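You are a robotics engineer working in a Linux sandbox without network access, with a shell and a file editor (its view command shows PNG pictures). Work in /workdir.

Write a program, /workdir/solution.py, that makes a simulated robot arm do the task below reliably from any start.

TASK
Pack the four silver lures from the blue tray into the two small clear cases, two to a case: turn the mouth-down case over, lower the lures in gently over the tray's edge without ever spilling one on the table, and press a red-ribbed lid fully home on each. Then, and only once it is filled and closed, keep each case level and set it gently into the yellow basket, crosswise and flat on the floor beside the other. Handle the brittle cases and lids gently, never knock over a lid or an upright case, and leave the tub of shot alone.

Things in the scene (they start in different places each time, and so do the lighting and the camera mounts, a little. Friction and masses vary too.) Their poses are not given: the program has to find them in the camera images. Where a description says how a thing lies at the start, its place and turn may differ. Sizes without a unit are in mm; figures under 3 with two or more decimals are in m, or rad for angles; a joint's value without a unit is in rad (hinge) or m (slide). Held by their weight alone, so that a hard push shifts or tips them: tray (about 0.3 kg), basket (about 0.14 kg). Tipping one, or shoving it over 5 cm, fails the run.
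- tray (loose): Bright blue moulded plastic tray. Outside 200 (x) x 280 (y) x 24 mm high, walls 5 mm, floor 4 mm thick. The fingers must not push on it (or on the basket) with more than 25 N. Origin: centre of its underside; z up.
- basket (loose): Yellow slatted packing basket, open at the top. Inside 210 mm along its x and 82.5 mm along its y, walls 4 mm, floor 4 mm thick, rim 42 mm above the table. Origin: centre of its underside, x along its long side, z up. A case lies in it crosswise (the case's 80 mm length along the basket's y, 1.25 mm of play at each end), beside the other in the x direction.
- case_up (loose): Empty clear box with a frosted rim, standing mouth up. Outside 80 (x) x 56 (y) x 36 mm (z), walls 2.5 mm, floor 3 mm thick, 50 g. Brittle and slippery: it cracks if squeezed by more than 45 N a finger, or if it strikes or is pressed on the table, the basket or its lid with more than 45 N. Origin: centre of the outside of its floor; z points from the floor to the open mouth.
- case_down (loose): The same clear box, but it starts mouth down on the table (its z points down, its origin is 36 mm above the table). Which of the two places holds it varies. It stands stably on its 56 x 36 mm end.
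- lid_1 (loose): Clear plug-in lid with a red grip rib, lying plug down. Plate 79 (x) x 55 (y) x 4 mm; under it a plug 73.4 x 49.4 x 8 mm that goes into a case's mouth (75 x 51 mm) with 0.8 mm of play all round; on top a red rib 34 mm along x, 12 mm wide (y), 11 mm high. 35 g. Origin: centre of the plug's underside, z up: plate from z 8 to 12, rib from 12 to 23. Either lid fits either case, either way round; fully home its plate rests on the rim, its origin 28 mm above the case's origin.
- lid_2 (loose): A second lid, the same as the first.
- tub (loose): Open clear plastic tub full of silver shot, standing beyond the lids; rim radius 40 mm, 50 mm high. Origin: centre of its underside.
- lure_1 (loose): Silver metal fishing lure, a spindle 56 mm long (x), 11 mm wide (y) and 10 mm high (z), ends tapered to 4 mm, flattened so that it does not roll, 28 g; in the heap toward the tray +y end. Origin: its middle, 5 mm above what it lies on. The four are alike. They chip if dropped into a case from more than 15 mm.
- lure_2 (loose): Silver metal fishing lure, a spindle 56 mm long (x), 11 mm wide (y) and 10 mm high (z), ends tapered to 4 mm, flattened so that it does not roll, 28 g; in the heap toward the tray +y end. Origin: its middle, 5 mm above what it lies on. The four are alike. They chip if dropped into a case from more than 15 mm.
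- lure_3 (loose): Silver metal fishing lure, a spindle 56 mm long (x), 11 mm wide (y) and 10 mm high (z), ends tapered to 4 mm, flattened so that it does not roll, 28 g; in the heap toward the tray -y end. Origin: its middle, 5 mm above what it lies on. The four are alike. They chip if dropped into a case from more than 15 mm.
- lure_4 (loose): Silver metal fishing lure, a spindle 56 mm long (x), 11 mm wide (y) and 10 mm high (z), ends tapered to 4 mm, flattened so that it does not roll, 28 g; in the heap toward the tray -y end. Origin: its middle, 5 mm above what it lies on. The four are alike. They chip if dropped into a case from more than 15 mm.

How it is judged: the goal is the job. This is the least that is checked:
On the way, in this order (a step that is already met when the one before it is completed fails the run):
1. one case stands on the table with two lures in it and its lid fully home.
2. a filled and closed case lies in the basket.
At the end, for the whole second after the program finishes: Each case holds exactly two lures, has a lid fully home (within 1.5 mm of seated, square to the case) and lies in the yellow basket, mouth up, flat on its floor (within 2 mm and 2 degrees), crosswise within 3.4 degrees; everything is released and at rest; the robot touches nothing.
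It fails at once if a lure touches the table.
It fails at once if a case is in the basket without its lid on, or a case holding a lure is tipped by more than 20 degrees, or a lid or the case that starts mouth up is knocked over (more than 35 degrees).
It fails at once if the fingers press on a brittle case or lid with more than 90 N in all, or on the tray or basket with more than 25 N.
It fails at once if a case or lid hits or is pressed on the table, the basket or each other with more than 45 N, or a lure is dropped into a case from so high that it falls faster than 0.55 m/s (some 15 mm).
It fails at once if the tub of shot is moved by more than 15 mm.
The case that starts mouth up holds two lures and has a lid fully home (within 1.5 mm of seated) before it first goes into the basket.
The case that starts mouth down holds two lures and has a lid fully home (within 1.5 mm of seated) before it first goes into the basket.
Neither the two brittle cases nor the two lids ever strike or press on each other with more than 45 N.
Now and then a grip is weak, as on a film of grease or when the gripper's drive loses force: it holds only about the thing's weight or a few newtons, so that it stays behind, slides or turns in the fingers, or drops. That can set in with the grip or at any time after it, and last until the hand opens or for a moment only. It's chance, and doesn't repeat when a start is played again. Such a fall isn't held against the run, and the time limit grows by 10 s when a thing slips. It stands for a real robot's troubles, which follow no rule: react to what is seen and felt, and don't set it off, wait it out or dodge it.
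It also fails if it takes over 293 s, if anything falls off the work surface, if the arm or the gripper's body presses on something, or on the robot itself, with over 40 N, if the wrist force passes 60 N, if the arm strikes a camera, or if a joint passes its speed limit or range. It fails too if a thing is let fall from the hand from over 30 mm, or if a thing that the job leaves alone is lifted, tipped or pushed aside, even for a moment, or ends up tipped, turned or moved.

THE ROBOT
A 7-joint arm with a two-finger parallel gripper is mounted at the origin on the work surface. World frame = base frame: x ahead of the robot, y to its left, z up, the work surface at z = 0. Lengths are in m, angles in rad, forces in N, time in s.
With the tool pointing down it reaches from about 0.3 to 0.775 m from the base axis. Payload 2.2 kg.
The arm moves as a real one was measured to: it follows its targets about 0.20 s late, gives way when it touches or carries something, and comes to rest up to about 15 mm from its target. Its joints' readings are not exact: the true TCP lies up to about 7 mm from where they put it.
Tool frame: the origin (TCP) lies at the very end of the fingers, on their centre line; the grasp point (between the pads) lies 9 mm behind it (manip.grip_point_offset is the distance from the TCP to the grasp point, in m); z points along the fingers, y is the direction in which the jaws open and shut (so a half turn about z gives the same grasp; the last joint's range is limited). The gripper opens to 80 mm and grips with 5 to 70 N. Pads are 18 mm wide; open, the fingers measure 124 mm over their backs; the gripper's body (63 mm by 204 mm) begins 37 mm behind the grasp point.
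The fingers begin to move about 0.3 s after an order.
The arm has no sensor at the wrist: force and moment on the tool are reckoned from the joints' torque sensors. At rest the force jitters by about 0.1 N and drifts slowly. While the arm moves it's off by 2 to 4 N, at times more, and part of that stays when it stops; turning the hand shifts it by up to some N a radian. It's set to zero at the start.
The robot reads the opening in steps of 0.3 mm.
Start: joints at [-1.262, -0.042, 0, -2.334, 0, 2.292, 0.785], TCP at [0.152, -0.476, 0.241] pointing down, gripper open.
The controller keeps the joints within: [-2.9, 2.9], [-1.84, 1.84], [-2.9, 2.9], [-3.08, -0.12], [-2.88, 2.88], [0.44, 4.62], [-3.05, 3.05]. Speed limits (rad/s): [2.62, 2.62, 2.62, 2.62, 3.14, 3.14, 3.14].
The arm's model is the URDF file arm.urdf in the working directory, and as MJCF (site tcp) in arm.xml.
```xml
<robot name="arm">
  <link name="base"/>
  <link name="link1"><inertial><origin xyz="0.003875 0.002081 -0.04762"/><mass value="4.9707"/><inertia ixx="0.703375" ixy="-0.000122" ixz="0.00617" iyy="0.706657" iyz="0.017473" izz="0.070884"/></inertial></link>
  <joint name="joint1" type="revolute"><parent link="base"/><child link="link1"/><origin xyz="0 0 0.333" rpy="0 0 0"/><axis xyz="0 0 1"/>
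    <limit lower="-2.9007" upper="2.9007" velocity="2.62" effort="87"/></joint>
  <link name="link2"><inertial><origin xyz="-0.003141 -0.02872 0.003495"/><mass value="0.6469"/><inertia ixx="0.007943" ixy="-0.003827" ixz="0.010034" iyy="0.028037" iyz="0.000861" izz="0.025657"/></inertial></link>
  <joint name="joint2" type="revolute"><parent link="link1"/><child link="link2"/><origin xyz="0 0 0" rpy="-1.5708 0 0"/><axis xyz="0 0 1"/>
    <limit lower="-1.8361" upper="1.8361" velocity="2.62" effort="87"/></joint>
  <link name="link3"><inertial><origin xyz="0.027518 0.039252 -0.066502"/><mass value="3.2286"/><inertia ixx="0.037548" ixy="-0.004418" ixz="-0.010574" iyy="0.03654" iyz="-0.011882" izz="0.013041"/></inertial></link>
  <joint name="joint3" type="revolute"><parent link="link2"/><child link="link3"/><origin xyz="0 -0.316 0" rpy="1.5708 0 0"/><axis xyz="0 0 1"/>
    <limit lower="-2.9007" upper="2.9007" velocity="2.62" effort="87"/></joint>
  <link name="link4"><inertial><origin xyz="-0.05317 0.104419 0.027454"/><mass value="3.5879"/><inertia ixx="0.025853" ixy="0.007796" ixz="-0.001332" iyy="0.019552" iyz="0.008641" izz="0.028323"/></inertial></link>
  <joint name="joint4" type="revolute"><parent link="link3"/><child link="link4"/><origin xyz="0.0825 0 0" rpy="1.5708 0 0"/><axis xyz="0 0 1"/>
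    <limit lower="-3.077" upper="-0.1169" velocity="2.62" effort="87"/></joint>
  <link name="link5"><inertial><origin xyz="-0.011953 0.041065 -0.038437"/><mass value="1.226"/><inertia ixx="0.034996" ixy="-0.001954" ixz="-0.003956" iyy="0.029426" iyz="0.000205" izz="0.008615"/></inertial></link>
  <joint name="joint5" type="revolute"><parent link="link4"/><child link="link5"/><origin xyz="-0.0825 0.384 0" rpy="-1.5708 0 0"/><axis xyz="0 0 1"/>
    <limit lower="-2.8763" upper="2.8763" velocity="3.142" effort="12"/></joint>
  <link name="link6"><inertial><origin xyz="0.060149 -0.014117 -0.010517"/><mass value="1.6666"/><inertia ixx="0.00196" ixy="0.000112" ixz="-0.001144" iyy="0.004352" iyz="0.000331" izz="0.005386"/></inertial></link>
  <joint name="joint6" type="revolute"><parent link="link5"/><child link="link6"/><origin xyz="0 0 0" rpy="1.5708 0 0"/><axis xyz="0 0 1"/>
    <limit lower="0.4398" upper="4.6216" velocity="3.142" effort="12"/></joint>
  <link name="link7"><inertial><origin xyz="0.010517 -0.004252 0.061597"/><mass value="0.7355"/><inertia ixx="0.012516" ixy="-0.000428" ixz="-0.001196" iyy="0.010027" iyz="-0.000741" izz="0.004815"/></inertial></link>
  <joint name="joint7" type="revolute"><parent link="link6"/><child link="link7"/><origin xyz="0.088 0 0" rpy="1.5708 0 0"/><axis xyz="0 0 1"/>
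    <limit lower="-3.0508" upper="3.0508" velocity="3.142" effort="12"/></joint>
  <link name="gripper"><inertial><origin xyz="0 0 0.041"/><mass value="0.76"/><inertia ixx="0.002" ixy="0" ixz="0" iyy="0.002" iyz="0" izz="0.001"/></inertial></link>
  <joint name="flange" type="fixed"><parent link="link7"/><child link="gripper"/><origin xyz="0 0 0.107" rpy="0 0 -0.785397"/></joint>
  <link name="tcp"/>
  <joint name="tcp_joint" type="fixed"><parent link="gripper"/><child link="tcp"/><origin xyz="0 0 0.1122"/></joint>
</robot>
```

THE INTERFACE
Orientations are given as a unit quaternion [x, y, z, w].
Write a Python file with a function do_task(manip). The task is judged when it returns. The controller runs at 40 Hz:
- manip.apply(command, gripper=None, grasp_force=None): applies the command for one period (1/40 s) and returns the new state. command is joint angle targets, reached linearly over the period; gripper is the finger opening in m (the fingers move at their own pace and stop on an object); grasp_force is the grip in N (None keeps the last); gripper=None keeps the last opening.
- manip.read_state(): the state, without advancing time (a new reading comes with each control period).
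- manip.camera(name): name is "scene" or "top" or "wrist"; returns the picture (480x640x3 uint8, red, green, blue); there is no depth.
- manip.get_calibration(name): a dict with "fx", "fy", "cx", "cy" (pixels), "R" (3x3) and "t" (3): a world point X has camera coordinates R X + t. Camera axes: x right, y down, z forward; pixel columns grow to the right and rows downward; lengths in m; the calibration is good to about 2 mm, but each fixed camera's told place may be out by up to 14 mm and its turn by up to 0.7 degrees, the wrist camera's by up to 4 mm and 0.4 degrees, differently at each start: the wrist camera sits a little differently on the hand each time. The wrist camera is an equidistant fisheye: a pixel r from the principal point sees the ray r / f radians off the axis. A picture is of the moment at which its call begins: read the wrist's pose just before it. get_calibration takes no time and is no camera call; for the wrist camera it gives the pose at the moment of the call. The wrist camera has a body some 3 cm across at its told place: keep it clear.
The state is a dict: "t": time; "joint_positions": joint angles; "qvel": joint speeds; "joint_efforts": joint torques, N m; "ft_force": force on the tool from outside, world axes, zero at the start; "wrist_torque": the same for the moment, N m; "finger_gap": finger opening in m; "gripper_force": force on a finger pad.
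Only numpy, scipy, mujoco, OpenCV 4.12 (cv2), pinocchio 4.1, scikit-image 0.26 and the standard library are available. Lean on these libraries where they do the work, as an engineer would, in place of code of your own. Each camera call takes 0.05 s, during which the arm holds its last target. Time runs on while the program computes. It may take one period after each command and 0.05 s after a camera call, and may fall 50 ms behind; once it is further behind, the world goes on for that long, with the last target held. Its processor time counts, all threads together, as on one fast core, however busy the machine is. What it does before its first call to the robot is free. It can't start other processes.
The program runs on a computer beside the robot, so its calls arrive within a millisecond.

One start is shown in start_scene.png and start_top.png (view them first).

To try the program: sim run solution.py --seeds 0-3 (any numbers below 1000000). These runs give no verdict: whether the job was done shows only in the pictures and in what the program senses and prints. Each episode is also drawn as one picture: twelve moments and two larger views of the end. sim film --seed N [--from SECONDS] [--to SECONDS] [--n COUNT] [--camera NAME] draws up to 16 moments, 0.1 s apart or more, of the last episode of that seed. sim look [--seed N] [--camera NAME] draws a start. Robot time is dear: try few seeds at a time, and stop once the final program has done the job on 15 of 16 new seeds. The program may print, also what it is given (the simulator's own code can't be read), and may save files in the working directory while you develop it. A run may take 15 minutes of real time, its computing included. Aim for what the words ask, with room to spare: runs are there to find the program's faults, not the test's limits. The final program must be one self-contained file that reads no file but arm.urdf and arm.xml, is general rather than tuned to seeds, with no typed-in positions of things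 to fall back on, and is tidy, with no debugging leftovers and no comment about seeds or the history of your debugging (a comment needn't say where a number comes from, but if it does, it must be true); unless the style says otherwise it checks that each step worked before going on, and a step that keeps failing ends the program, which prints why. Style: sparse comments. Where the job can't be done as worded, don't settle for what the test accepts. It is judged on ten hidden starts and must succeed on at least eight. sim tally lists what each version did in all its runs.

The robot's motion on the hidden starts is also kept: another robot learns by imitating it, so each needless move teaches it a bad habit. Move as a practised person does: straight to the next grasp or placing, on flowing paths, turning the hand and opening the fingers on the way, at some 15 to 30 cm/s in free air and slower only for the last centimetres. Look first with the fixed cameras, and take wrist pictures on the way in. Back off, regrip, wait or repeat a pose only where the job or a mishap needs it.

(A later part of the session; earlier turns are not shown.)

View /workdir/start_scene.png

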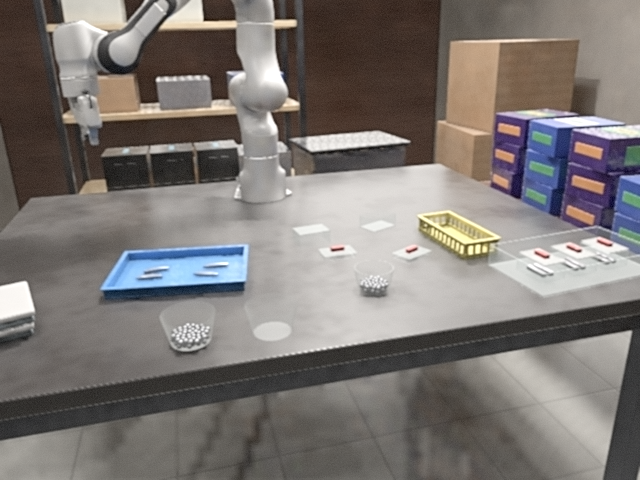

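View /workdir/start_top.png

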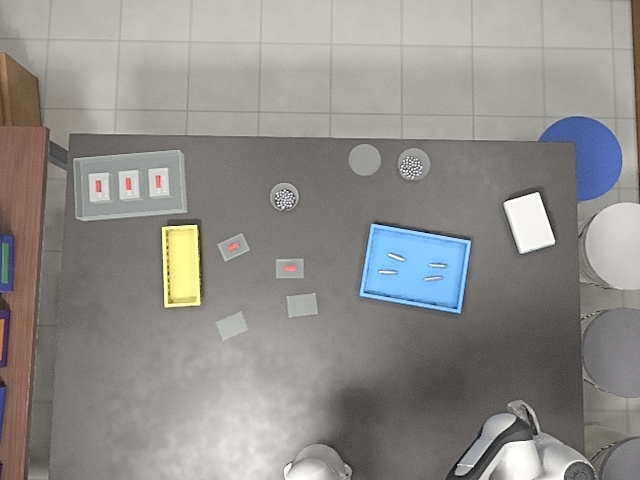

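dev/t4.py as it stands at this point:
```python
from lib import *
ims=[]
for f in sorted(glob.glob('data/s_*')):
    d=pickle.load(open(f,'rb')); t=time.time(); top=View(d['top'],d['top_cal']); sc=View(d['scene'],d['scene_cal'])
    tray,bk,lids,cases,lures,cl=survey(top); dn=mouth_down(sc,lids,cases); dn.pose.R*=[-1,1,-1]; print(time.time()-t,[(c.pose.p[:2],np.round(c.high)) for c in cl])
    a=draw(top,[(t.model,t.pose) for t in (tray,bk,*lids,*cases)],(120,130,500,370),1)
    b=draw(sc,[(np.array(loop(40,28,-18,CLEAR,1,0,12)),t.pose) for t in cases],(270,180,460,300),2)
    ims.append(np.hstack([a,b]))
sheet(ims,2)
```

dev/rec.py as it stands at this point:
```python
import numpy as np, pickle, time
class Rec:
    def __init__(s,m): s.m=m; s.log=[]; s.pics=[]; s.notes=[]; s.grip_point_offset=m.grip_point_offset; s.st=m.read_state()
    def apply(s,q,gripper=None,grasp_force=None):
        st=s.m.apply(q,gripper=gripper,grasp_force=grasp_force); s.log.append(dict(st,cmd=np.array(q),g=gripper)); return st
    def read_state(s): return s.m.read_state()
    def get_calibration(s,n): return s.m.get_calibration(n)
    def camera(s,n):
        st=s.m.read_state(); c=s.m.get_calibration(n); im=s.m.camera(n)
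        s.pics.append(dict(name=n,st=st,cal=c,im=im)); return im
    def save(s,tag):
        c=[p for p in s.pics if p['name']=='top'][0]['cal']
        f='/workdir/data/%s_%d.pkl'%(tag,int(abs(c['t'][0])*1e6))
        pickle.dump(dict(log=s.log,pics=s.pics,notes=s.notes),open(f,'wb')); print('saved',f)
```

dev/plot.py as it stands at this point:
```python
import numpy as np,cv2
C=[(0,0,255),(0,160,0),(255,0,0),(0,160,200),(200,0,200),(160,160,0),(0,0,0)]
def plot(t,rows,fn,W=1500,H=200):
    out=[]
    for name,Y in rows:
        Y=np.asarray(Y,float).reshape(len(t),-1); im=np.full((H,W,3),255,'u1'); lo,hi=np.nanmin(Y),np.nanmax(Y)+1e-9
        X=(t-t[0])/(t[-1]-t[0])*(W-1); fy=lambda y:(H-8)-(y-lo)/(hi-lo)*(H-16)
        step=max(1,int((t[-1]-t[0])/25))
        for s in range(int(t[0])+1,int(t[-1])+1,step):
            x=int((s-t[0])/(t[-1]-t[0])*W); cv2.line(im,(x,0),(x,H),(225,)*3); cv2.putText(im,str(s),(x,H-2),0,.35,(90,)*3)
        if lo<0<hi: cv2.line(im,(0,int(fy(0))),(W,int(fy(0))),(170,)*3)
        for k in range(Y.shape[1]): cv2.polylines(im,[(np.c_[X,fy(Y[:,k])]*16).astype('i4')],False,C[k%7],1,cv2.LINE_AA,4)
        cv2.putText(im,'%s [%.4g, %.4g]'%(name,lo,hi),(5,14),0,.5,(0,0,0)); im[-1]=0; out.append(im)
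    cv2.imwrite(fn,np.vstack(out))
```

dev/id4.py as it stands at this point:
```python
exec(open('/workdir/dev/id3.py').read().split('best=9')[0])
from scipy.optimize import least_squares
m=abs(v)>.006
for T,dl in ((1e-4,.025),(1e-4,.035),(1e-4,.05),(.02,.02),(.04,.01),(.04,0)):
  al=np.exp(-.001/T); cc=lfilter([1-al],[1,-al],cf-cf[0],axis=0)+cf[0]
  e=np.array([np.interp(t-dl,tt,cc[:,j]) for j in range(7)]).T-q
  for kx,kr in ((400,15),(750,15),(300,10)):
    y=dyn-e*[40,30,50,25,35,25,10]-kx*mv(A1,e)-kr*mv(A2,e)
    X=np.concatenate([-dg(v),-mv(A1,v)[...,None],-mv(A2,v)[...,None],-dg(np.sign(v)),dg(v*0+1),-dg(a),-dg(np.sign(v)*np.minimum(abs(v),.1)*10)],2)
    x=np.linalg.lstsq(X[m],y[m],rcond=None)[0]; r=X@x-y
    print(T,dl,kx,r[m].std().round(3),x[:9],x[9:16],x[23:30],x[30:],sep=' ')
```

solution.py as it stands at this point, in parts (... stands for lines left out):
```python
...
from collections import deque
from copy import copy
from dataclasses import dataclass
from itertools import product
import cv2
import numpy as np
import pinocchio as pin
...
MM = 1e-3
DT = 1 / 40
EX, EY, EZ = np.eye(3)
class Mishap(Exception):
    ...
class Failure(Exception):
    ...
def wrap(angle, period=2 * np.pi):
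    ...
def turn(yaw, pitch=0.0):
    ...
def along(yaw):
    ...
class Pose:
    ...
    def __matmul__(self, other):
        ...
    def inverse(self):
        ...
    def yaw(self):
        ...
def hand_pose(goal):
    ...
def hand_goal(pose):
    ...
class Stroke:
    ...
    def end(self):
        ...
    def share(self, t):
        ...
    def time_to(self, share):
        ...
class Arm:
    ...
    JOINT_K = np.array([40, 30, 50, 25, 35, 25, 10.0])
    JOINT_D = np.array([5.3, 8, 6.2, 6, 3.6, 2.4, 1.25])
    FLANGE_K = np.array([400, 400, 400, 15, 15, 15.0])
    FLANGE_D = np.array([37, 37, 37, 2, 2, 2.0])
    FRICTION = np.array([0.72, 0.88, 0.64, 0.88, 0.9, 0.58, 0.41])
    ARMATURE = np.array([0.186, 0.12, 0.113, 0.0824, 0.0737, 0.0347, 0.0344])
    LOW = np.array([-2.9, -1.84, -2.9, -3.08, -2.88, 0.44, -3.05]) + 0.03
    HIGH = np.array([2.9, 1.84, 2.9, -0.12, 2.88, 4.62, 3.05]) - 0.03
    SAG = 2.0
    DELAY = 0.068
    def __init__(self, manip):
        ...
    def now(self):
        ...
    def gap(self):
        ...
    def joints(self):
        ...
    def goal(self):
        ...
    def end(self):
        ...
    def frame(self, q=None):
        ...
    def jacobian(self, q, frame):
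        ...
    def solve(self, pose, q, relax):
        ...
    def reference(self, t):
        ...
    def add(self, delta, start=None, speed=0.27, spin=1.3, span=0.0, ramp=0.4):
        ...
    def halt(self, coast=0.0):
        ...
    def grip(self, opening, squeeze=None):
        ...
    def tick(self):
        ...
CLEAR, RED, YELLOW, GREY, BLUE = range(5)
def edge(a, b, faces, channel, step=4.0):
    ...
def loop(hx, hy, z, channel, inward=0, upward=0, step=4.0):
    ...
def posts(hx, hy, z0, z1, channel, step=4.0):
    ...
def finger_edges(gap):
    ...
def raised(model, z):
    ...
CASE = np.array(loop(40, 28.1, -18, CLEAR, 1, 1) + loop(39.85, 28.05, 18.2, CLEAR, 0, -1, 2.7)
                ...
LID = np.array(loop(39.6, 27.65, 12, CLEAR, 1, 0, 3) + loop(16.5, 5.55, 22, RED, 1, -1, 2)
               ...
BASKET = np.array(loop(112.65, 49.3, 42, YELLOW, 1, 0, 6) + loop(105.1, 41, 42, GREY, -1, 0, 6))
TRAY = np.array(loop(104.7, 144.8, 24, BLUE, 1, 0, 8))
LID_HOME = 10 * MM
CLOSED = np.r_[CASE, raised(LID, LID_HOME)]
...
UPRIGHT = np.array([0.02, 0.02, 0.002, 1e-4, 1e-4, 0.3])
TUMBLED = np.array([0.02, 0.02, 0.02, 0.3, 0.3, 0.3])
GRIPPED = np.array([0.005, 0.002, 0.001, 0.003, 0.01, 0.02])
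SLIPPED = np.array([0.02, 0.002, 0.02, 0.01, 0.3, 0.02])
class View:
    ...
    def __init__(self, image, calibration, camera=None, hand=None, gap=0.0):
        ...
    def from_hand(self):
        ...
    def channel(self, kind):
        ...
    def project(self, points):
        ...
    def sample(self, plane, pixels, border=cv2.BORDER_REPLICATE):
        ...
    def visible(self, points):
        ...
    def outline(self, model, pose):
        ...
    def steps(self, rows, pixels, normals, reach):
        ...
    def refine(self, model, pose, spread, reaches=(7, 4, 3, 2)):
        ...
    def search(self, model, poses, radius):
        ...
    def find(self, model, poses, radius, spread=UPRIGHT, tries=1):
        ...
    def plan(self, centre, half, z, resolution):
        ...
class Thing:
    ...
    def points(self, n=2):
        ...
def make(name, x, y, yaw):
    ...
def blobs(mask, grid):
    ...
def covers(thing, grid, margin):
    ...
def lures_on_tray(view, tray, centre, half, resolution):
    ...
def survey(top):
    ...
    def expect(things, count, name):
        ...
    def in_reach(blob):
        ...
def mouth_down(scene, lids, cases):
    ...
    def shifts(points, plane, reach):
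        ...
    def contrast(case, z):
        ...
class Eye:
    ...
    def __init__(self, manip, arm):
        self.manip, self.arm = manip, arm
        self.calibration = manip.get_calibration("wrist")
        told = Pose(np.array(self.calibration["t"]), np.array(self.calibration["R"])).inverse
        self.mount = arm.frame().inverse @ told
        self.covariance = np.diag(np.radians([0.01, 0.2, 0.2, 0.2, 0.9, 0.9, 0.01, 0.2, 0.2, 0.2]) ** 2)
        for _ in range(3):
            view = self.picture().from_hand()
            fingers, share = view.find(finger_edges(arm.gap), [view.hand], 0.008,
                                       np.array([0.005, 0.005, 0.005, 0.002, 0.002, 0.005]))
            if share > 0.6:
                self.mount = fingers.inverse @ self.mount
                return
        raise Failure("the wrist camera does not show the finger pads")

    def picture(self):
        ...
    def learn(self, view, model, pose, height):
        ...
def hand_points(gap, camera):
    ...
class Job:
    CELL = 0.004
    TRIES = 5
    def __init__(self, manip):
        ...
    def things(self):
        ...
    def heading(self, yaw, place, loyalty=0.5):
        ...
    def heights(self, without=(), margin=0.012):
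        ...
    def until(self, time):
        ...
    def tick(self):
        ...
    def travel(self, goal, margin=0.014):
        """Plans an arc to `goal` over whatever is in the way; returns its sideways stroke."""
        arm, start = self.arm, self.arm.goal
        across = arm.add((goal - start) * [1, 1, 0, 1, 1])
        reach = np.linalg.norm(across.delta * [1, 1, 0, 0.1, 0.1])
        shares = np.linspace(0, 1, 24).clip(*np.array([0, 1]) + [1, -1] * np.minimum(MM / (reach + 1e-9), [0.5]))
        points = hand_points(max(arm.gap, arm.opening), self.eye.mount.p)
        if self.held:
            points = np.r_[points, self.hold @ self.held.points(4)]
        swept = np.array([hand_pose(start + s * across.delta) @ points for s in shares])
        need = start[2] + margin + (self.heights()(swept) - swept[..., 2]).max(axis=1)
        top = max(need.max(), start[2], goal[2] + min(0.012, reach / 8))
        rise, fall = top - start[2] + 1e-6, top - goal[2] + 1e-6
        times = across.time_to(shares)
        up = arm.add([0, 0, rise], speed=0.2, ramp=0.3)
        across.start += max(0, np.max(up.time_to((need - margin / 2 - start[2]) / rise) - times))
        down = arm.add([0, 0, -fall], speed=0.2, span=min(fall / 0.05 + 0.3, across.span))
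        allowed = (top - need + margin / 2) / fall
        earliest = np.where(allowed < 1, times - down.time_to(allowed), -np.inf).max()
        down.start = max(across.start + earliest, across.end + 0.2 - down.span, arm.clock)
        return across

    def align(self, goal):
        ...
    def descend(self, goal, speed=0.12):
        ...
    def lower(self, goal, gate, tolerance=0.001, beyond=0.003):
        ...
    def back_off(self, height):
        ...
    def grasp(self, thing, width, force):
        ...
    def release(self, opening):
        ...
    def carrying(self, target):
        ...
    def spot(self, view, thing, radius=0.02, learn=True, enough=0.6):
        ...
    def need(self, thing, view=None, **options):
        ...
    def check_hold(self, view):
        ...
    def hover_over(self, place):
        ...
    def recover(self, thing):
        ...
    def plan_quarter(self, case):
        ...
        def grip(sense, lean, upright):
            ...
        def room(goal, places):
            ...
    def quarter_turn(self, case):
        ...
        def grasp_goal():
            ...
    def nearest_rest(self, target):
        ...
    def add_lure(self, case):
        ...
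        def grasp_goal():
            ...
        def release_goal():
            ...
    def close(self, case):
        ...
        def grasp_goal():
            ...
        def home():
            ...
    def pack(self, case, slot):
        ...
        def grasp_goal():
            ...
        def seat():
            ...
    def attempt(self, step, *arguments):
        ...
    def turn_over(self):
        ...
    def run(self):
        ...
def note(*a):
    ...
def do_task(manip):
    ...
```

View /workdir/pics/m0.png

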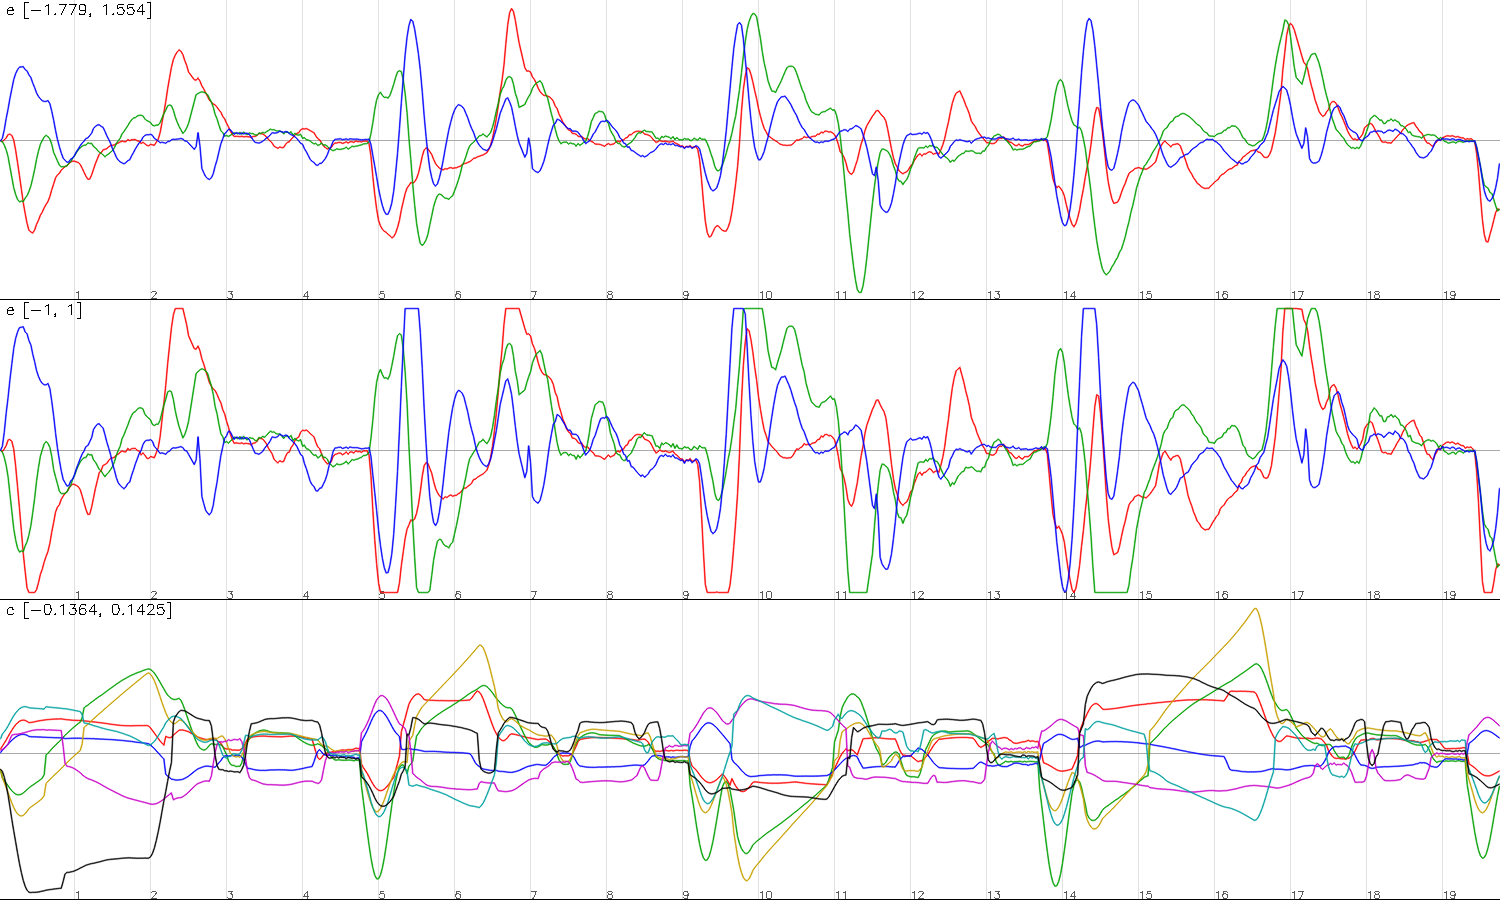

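```bash
cd /workdir; python3 dev/t4.py >/dev/null; cat > dev/run.py <<'E'
import sys,os,traceback; sys.path.insert(0,'/workdir/dev')
exec(open('/workdir/solution.py').read())
from rec import Rec
np.set_printoptions(precision=1,suppress=True,linewidth=180)
_do=do_task; G={}
def note(*a):
    m=G['m']; t=m.read_state()['t']
    if isinstance(a[-1],np.ndarray) and a[-1].ndim==2:
        k,name,s,p,g,v,model=a
        if p is None: return
        m.notes.append((t,k,name,s,len(m.pics)-1,v.outline(model,p)[1]))
        if k!='spot' or name!='tray' or s<.8: print('%.1f'%t,k,name,'%.2f'%s,'d',(p.p-g.p)*1e3,np.degrees(pin.log3(p.R@g.R.T)),'p',p.p*1e3)
    else: print('%.1f'%t,*[np.round(x*1e3,1) if isinstance(x,float) or (a[0]=='plan') and not isinstance(x,str) else x for x in a])
_init=Job.__init__
def init(s,m): G['j']=s; _init(s,m)
Job.__init__=init
_tick=Arm.tick
def tick(s):
    _tick(s); G['m'].log[-1].update(lag=s.lag,ref=s.reference(s.clock),pos=s.frame().p,squeeze=s.squeeze,held=bool(G['j'].held))
Arm.tick=tick
def do_task(m):
    G['m']=m=Rec(m)
    try: _do(m)
    finally:
        print('offsets',np.degrees(G['j'].arm.offset).round(2).tolist()); m.save('run')
E
cat > dev/show.py <<'E'
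import sys,pickle,glob,os,cv2,numpy as np
from plot import plot
f=sys.argv[1] if len(sys.argv)>1 and sys.argv[1]!='-' else max(glob.glob('/workdir/data/run_*'),key=os.path.getmtime)
if f.isdigit(): f='/workdir/data/run_%s.pkl'%f
t0,t1=(float(sys.argv[2]),float(sys.argv[3])) if len(sys.argv)>3 else (0,999)
d=pickle.load(open(f,'rb')); L=[l for l in d['log'] if t0<l['t']<t1 and 'lag' in l]; g=lambda k:np.array([l[k] for l in L])
t=g('t'); sp=np.linalg.norm(np.gradient(g('pos'),t,axis=0),axis=1)
plot(t,[('z',g('pos')[:,2]),('speed',sp),('lag',np.clip(g('lag')*1e3,-6,6)),('fz',g('ft_force')[:,2]),('gap',np.c_[g('finger_gap')*1e3,g('gripper_force')])],'/workdir/pics/m1.png',H=180)
ims=[]
for i,p in enumerate(d['pics']):
    if p['name']!='wrist' or not t0<p['st']['t']<t1: continue
    im=p['im'].copy(); s='%.1f '%p['st']['t']
    for n in d['notes']:
        if n[4]==i:
            s+='%s %.2f '%(n[2],n[3])
            for a in n[5]: cv2.circle(im,tuple((a*8).astype(int)),6,(255,255,0) if n[1]=='spot' else (255,0,255),-1,cv2.LINE_AA,3)
    im=im[110:480,160:580].copy(); cv2.putText(im,s,(3,14),0,.5,(0,255,0)); ims.append(im)
n=5 if len(ims)>16 else 4
while len(ims)%n: ims.append(ims[0]*0)
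cv2.imwrite('/workdir/pics/m2.png',np.vstack([np.hstack(ims[i:i+n]) for i in range(0,len(ims),n)])[...,::-1])
E
sim run dev/run.py --seeds 0
```

View /workdir/pics/m0.png

```text
seed 0: ran (1.55 s)
  peaks (forces smoothed over 0.04 s; joint_speed as a share of its limit): {'wrist_N': 0.05, 'joint_speed': 0.0}
  printed:
    Stopped: the wrist camera does not show the finger pads
    offsets [0.0, 0.0, 0.0, 0.0, 0.0, 0.0, 0.0]
    saved /workdir/data/run_19073.pkl
1 run
```

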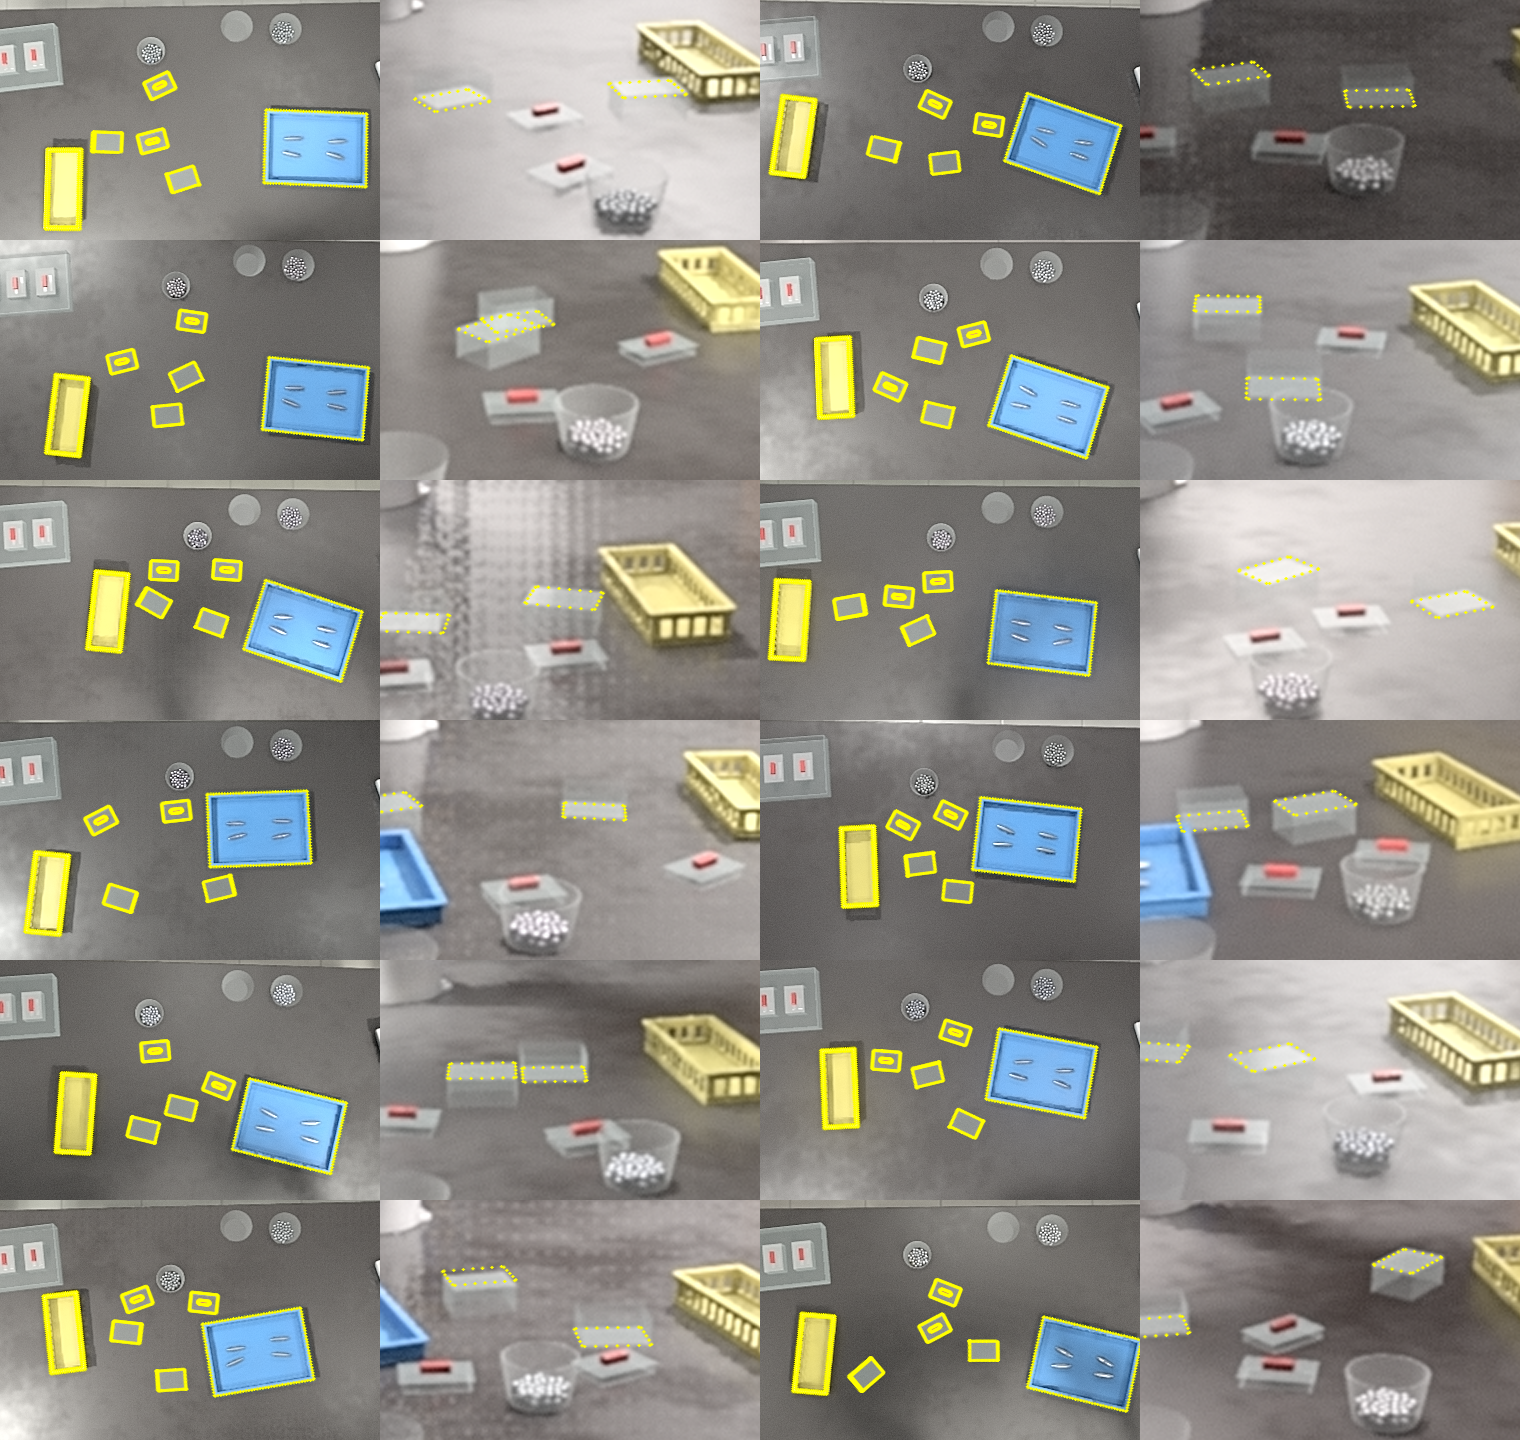

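```bash
cd /workdir; cat > dev/ed.py <<'E'
S=[open('/workdir/solution.py').read()]
def rep(x,y):
    assert S[0].count(x)==1,(S[0].count(x),x)
    S[0]=S[0].replace(x,y)
def between(a,b,y):
    i=S[0].index(a); j=S[0].index(b,i); S[0]=S[0][:i]+y+S[0][j:]
def save(): open('/workdir/solution.py','w').write(S[0])
E
cd dev; python3 - <<'E'
from ed import *
rep('''            fingers, share = view.find(finger_edges(arm.gap), [view.hand], 0.008,''','''            tool, view.hand = view.hand, None
            fingers, share = view.find(finger_edges(arm.gap), [tool], 0.008,''')
rep('''shares = np.linspace(0, 1, 24).clip(*np.array([0, 1]) + [1, -1] * np.minimum(MM / (reach + 1e-9), [0.5]))''','''slack = MM / max(reach, 2 * MM)
        shares = np.linspace(slack, 1 - slack, 24)''')
save()
E
cd ..; sim run dev/run.py --seeds 0; python3 dev/show.py
```

```text
seed 0: stopped at 19.32 s: the program stopped with an error, or used up its computing time (19.32 s, 0.2 s of it while the program computed)
  peaks (forces smoothed over 0.04 s; joint_speed as a share of its limit): {'wrist_N': 8.96, 'joint_speed': 0.74}
  printed:
    Traceback (most recent call last):
      File "/workdir/dev/run.py", line 23, in do_task
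        try: _do(m)
             ~~~^^^
      File "<string>", line 1102, in do_task
      File "<string>", line 1087, in run
      File "<string>", line 1067, in attempt
      File "<string>", line 841, in recover
      File "<string>", line 402, in search
      File "<string>", line 346, in outline
    TypeError: 'NoneType' object is not subscriptable
    0.3 plan 15.0 [  -3.8  -15.3   14.8 1325.8 -785.4] [452.9  51.8  40. ] [452.9  51.8  18. ]
    2.8 spot case 0.82 d [-2.7 -0.9  0.9] [-0.   0.   2.1] p [445.6  43.9  18.9]
    5.4 hold case 0.96 d [ 0.5 -0.1  0.4] [-0. -0.  0.] p [14.  -0.1  9.5]
    6.3 set 2.1
    6.7 plan 15.0 [   0.9    4.1   57.  1357.8 -959.9] [446.2  44.2  18. ] [446.2  44.2  40.1]
    7.9 spot case 0.92 d [-1.9 -2.8  1.4] [-0.   0.  -0.1] p [444.3  41.4  41.4]
    10.4 hold case 1.00 d [-2.   0.   0.4] [ 0.  -0.1 -0.3] p [-18.9   0.    6.8]
    11.4 set 0.2
    13.2 lure [array([ 4.2, -0.2,  0. ])]
    15.4 spot case 0.94 d [-2.7 -1.5 -0.5] [-0.  0. -1.] p [442.9  40.2  17.5]
    16.6 in -0.1 10.8
    18.5 lure []
    18.4 s: the lure is not where it was
    offsets [0.0, 0.17, 0.04, -0.09, 0.58, -0.23, 0.0]
    saved /workdir/data/run_19073.pkl
seed 0 drawn, picture: /workdir/pics/film_18_0.png
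1 run
```

View /workdir/pics/m2.png

View /workdir/pics/m1.png

```bash
cd /workdir; wc -l solution.py; sed -n 1,40p solution.py
```

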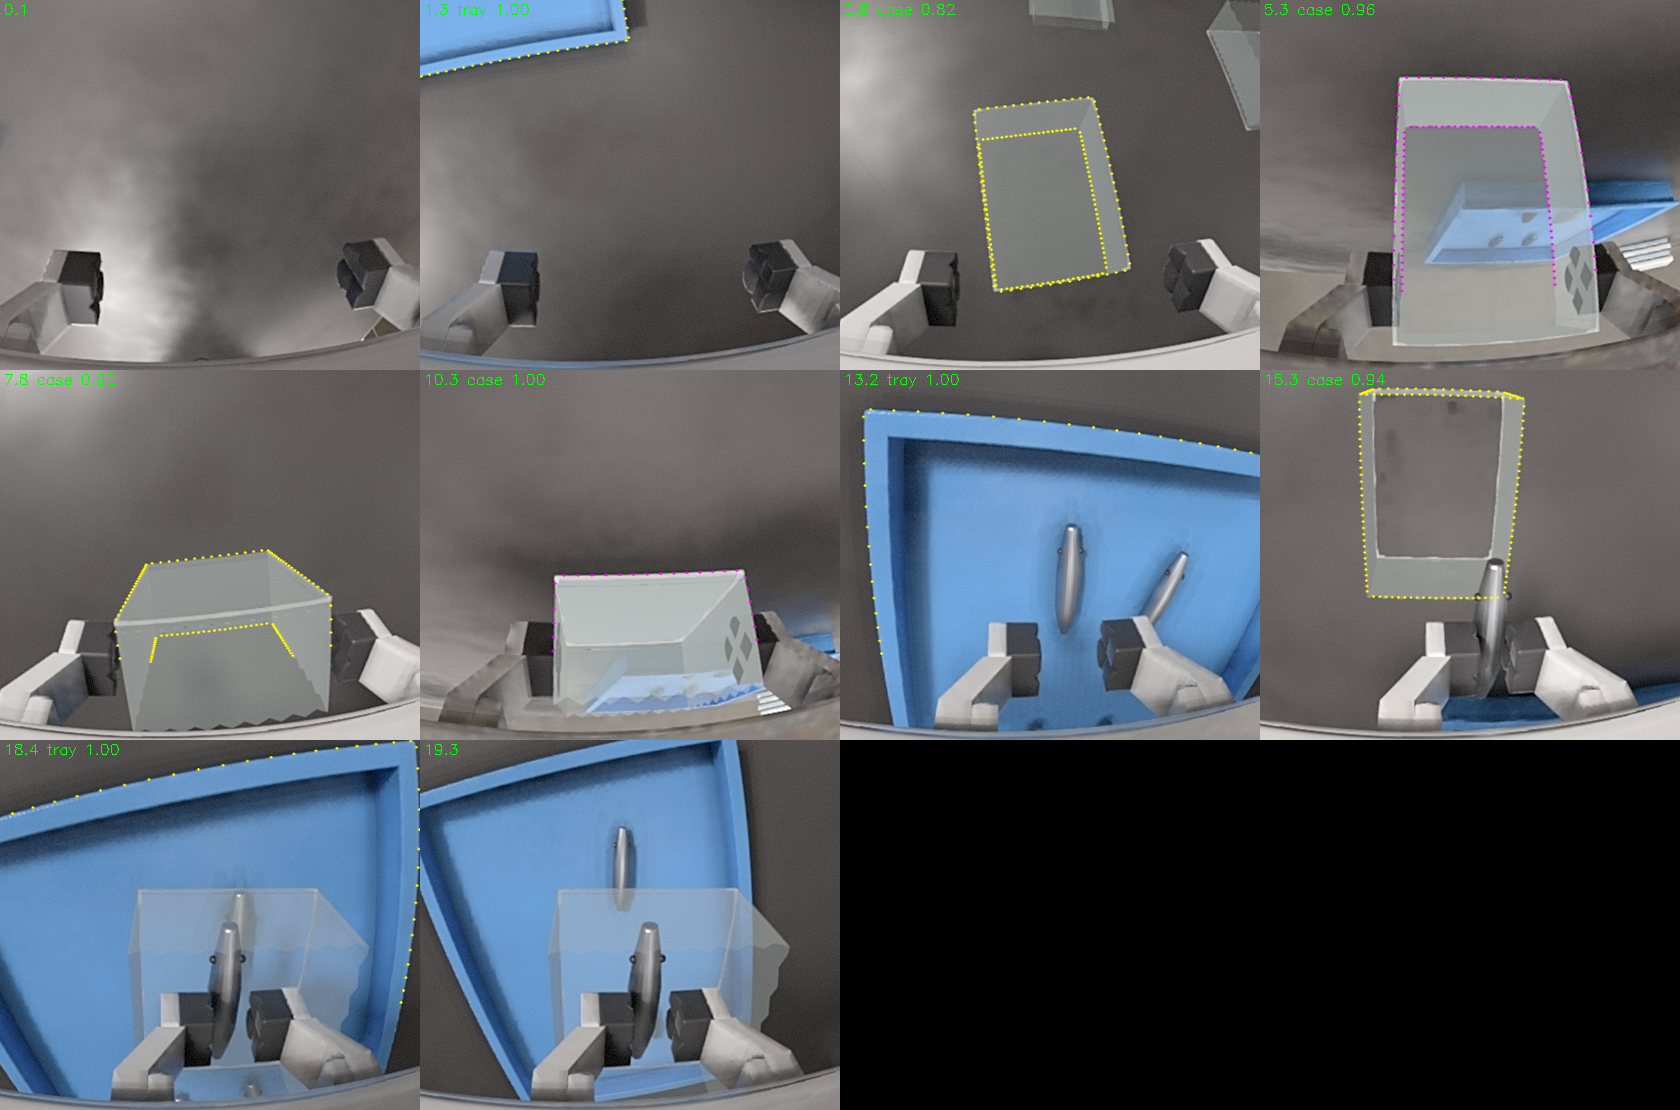

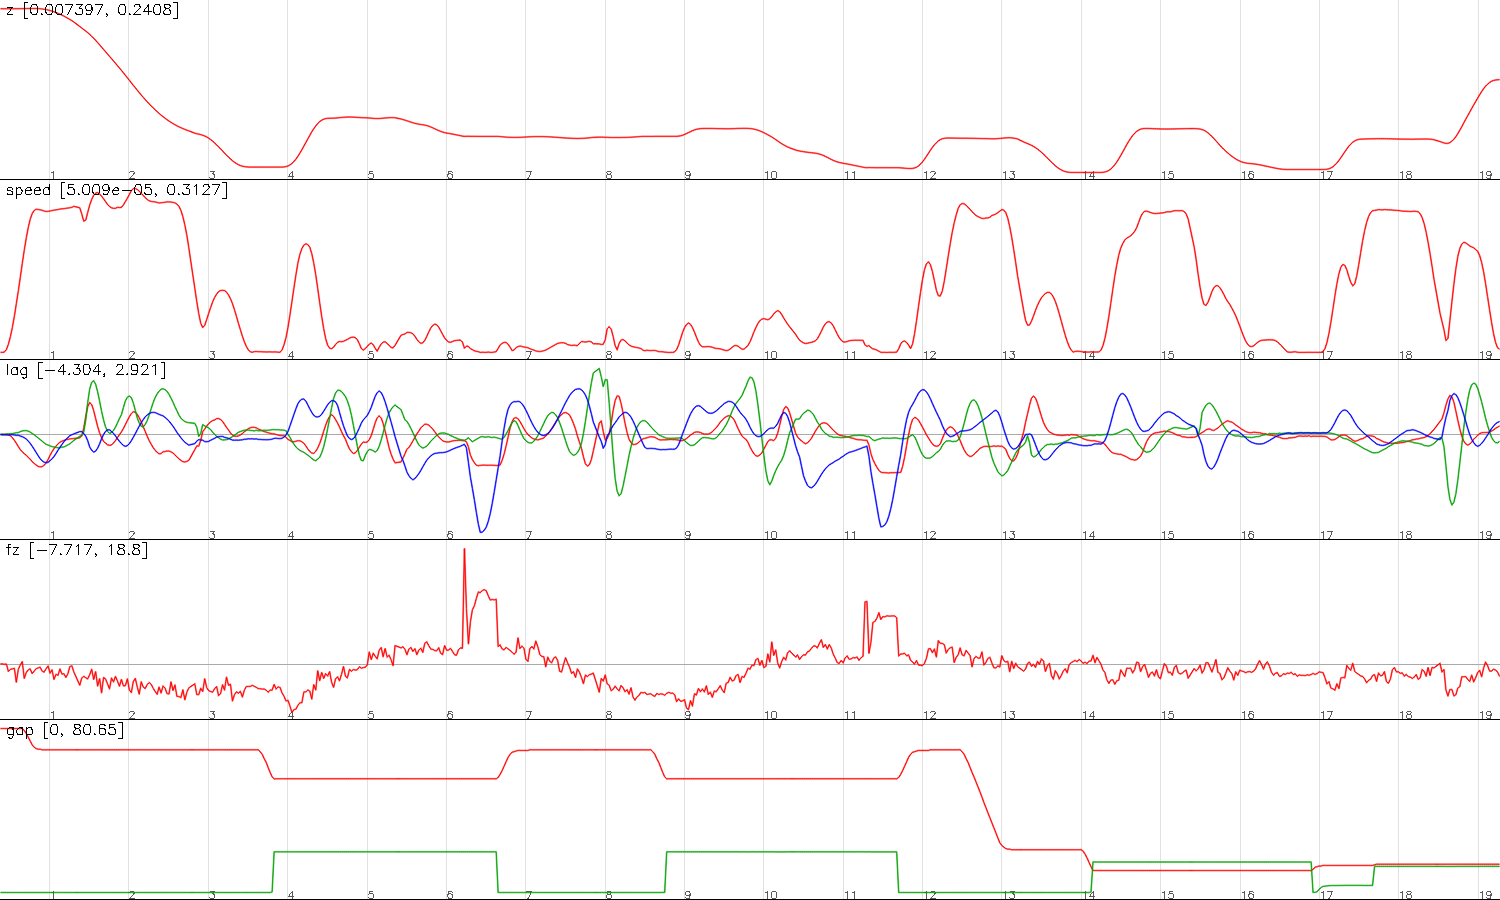

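```text
1104 solution.py
"""Packs four lures into two clear cases, closes them and sets them in the basket."""
from collections import deque
from copy import copy
from dataclasses import dataclass
from itertools import product

import cv2
import numpy as np
import pinocchio as pin

cv2.setNumThreads(1)
MM = 1e-3
DT = 1 / 40
EX, EY, EZ = np.eye(3)


class Mishap(Exception):
    """A step went wrong and may be tried again."""


class Failure(Exception):
    """The job cannot go on."""


def wrap(angle, period=2 * np.pi):
    return (angle + period / 2) % period - period / 2


def turn(yaw, pitch=0.0):
    return pin.rpy.rpyToMatrix(0.0, float(pitch), float(yaw))


def along(yaw):
    return np.array([np.cos(yaw), np.sin(yaw), 0.0])


@dataclass
class Pose:
    p: np.ndarray
    R: np.ndarray
```

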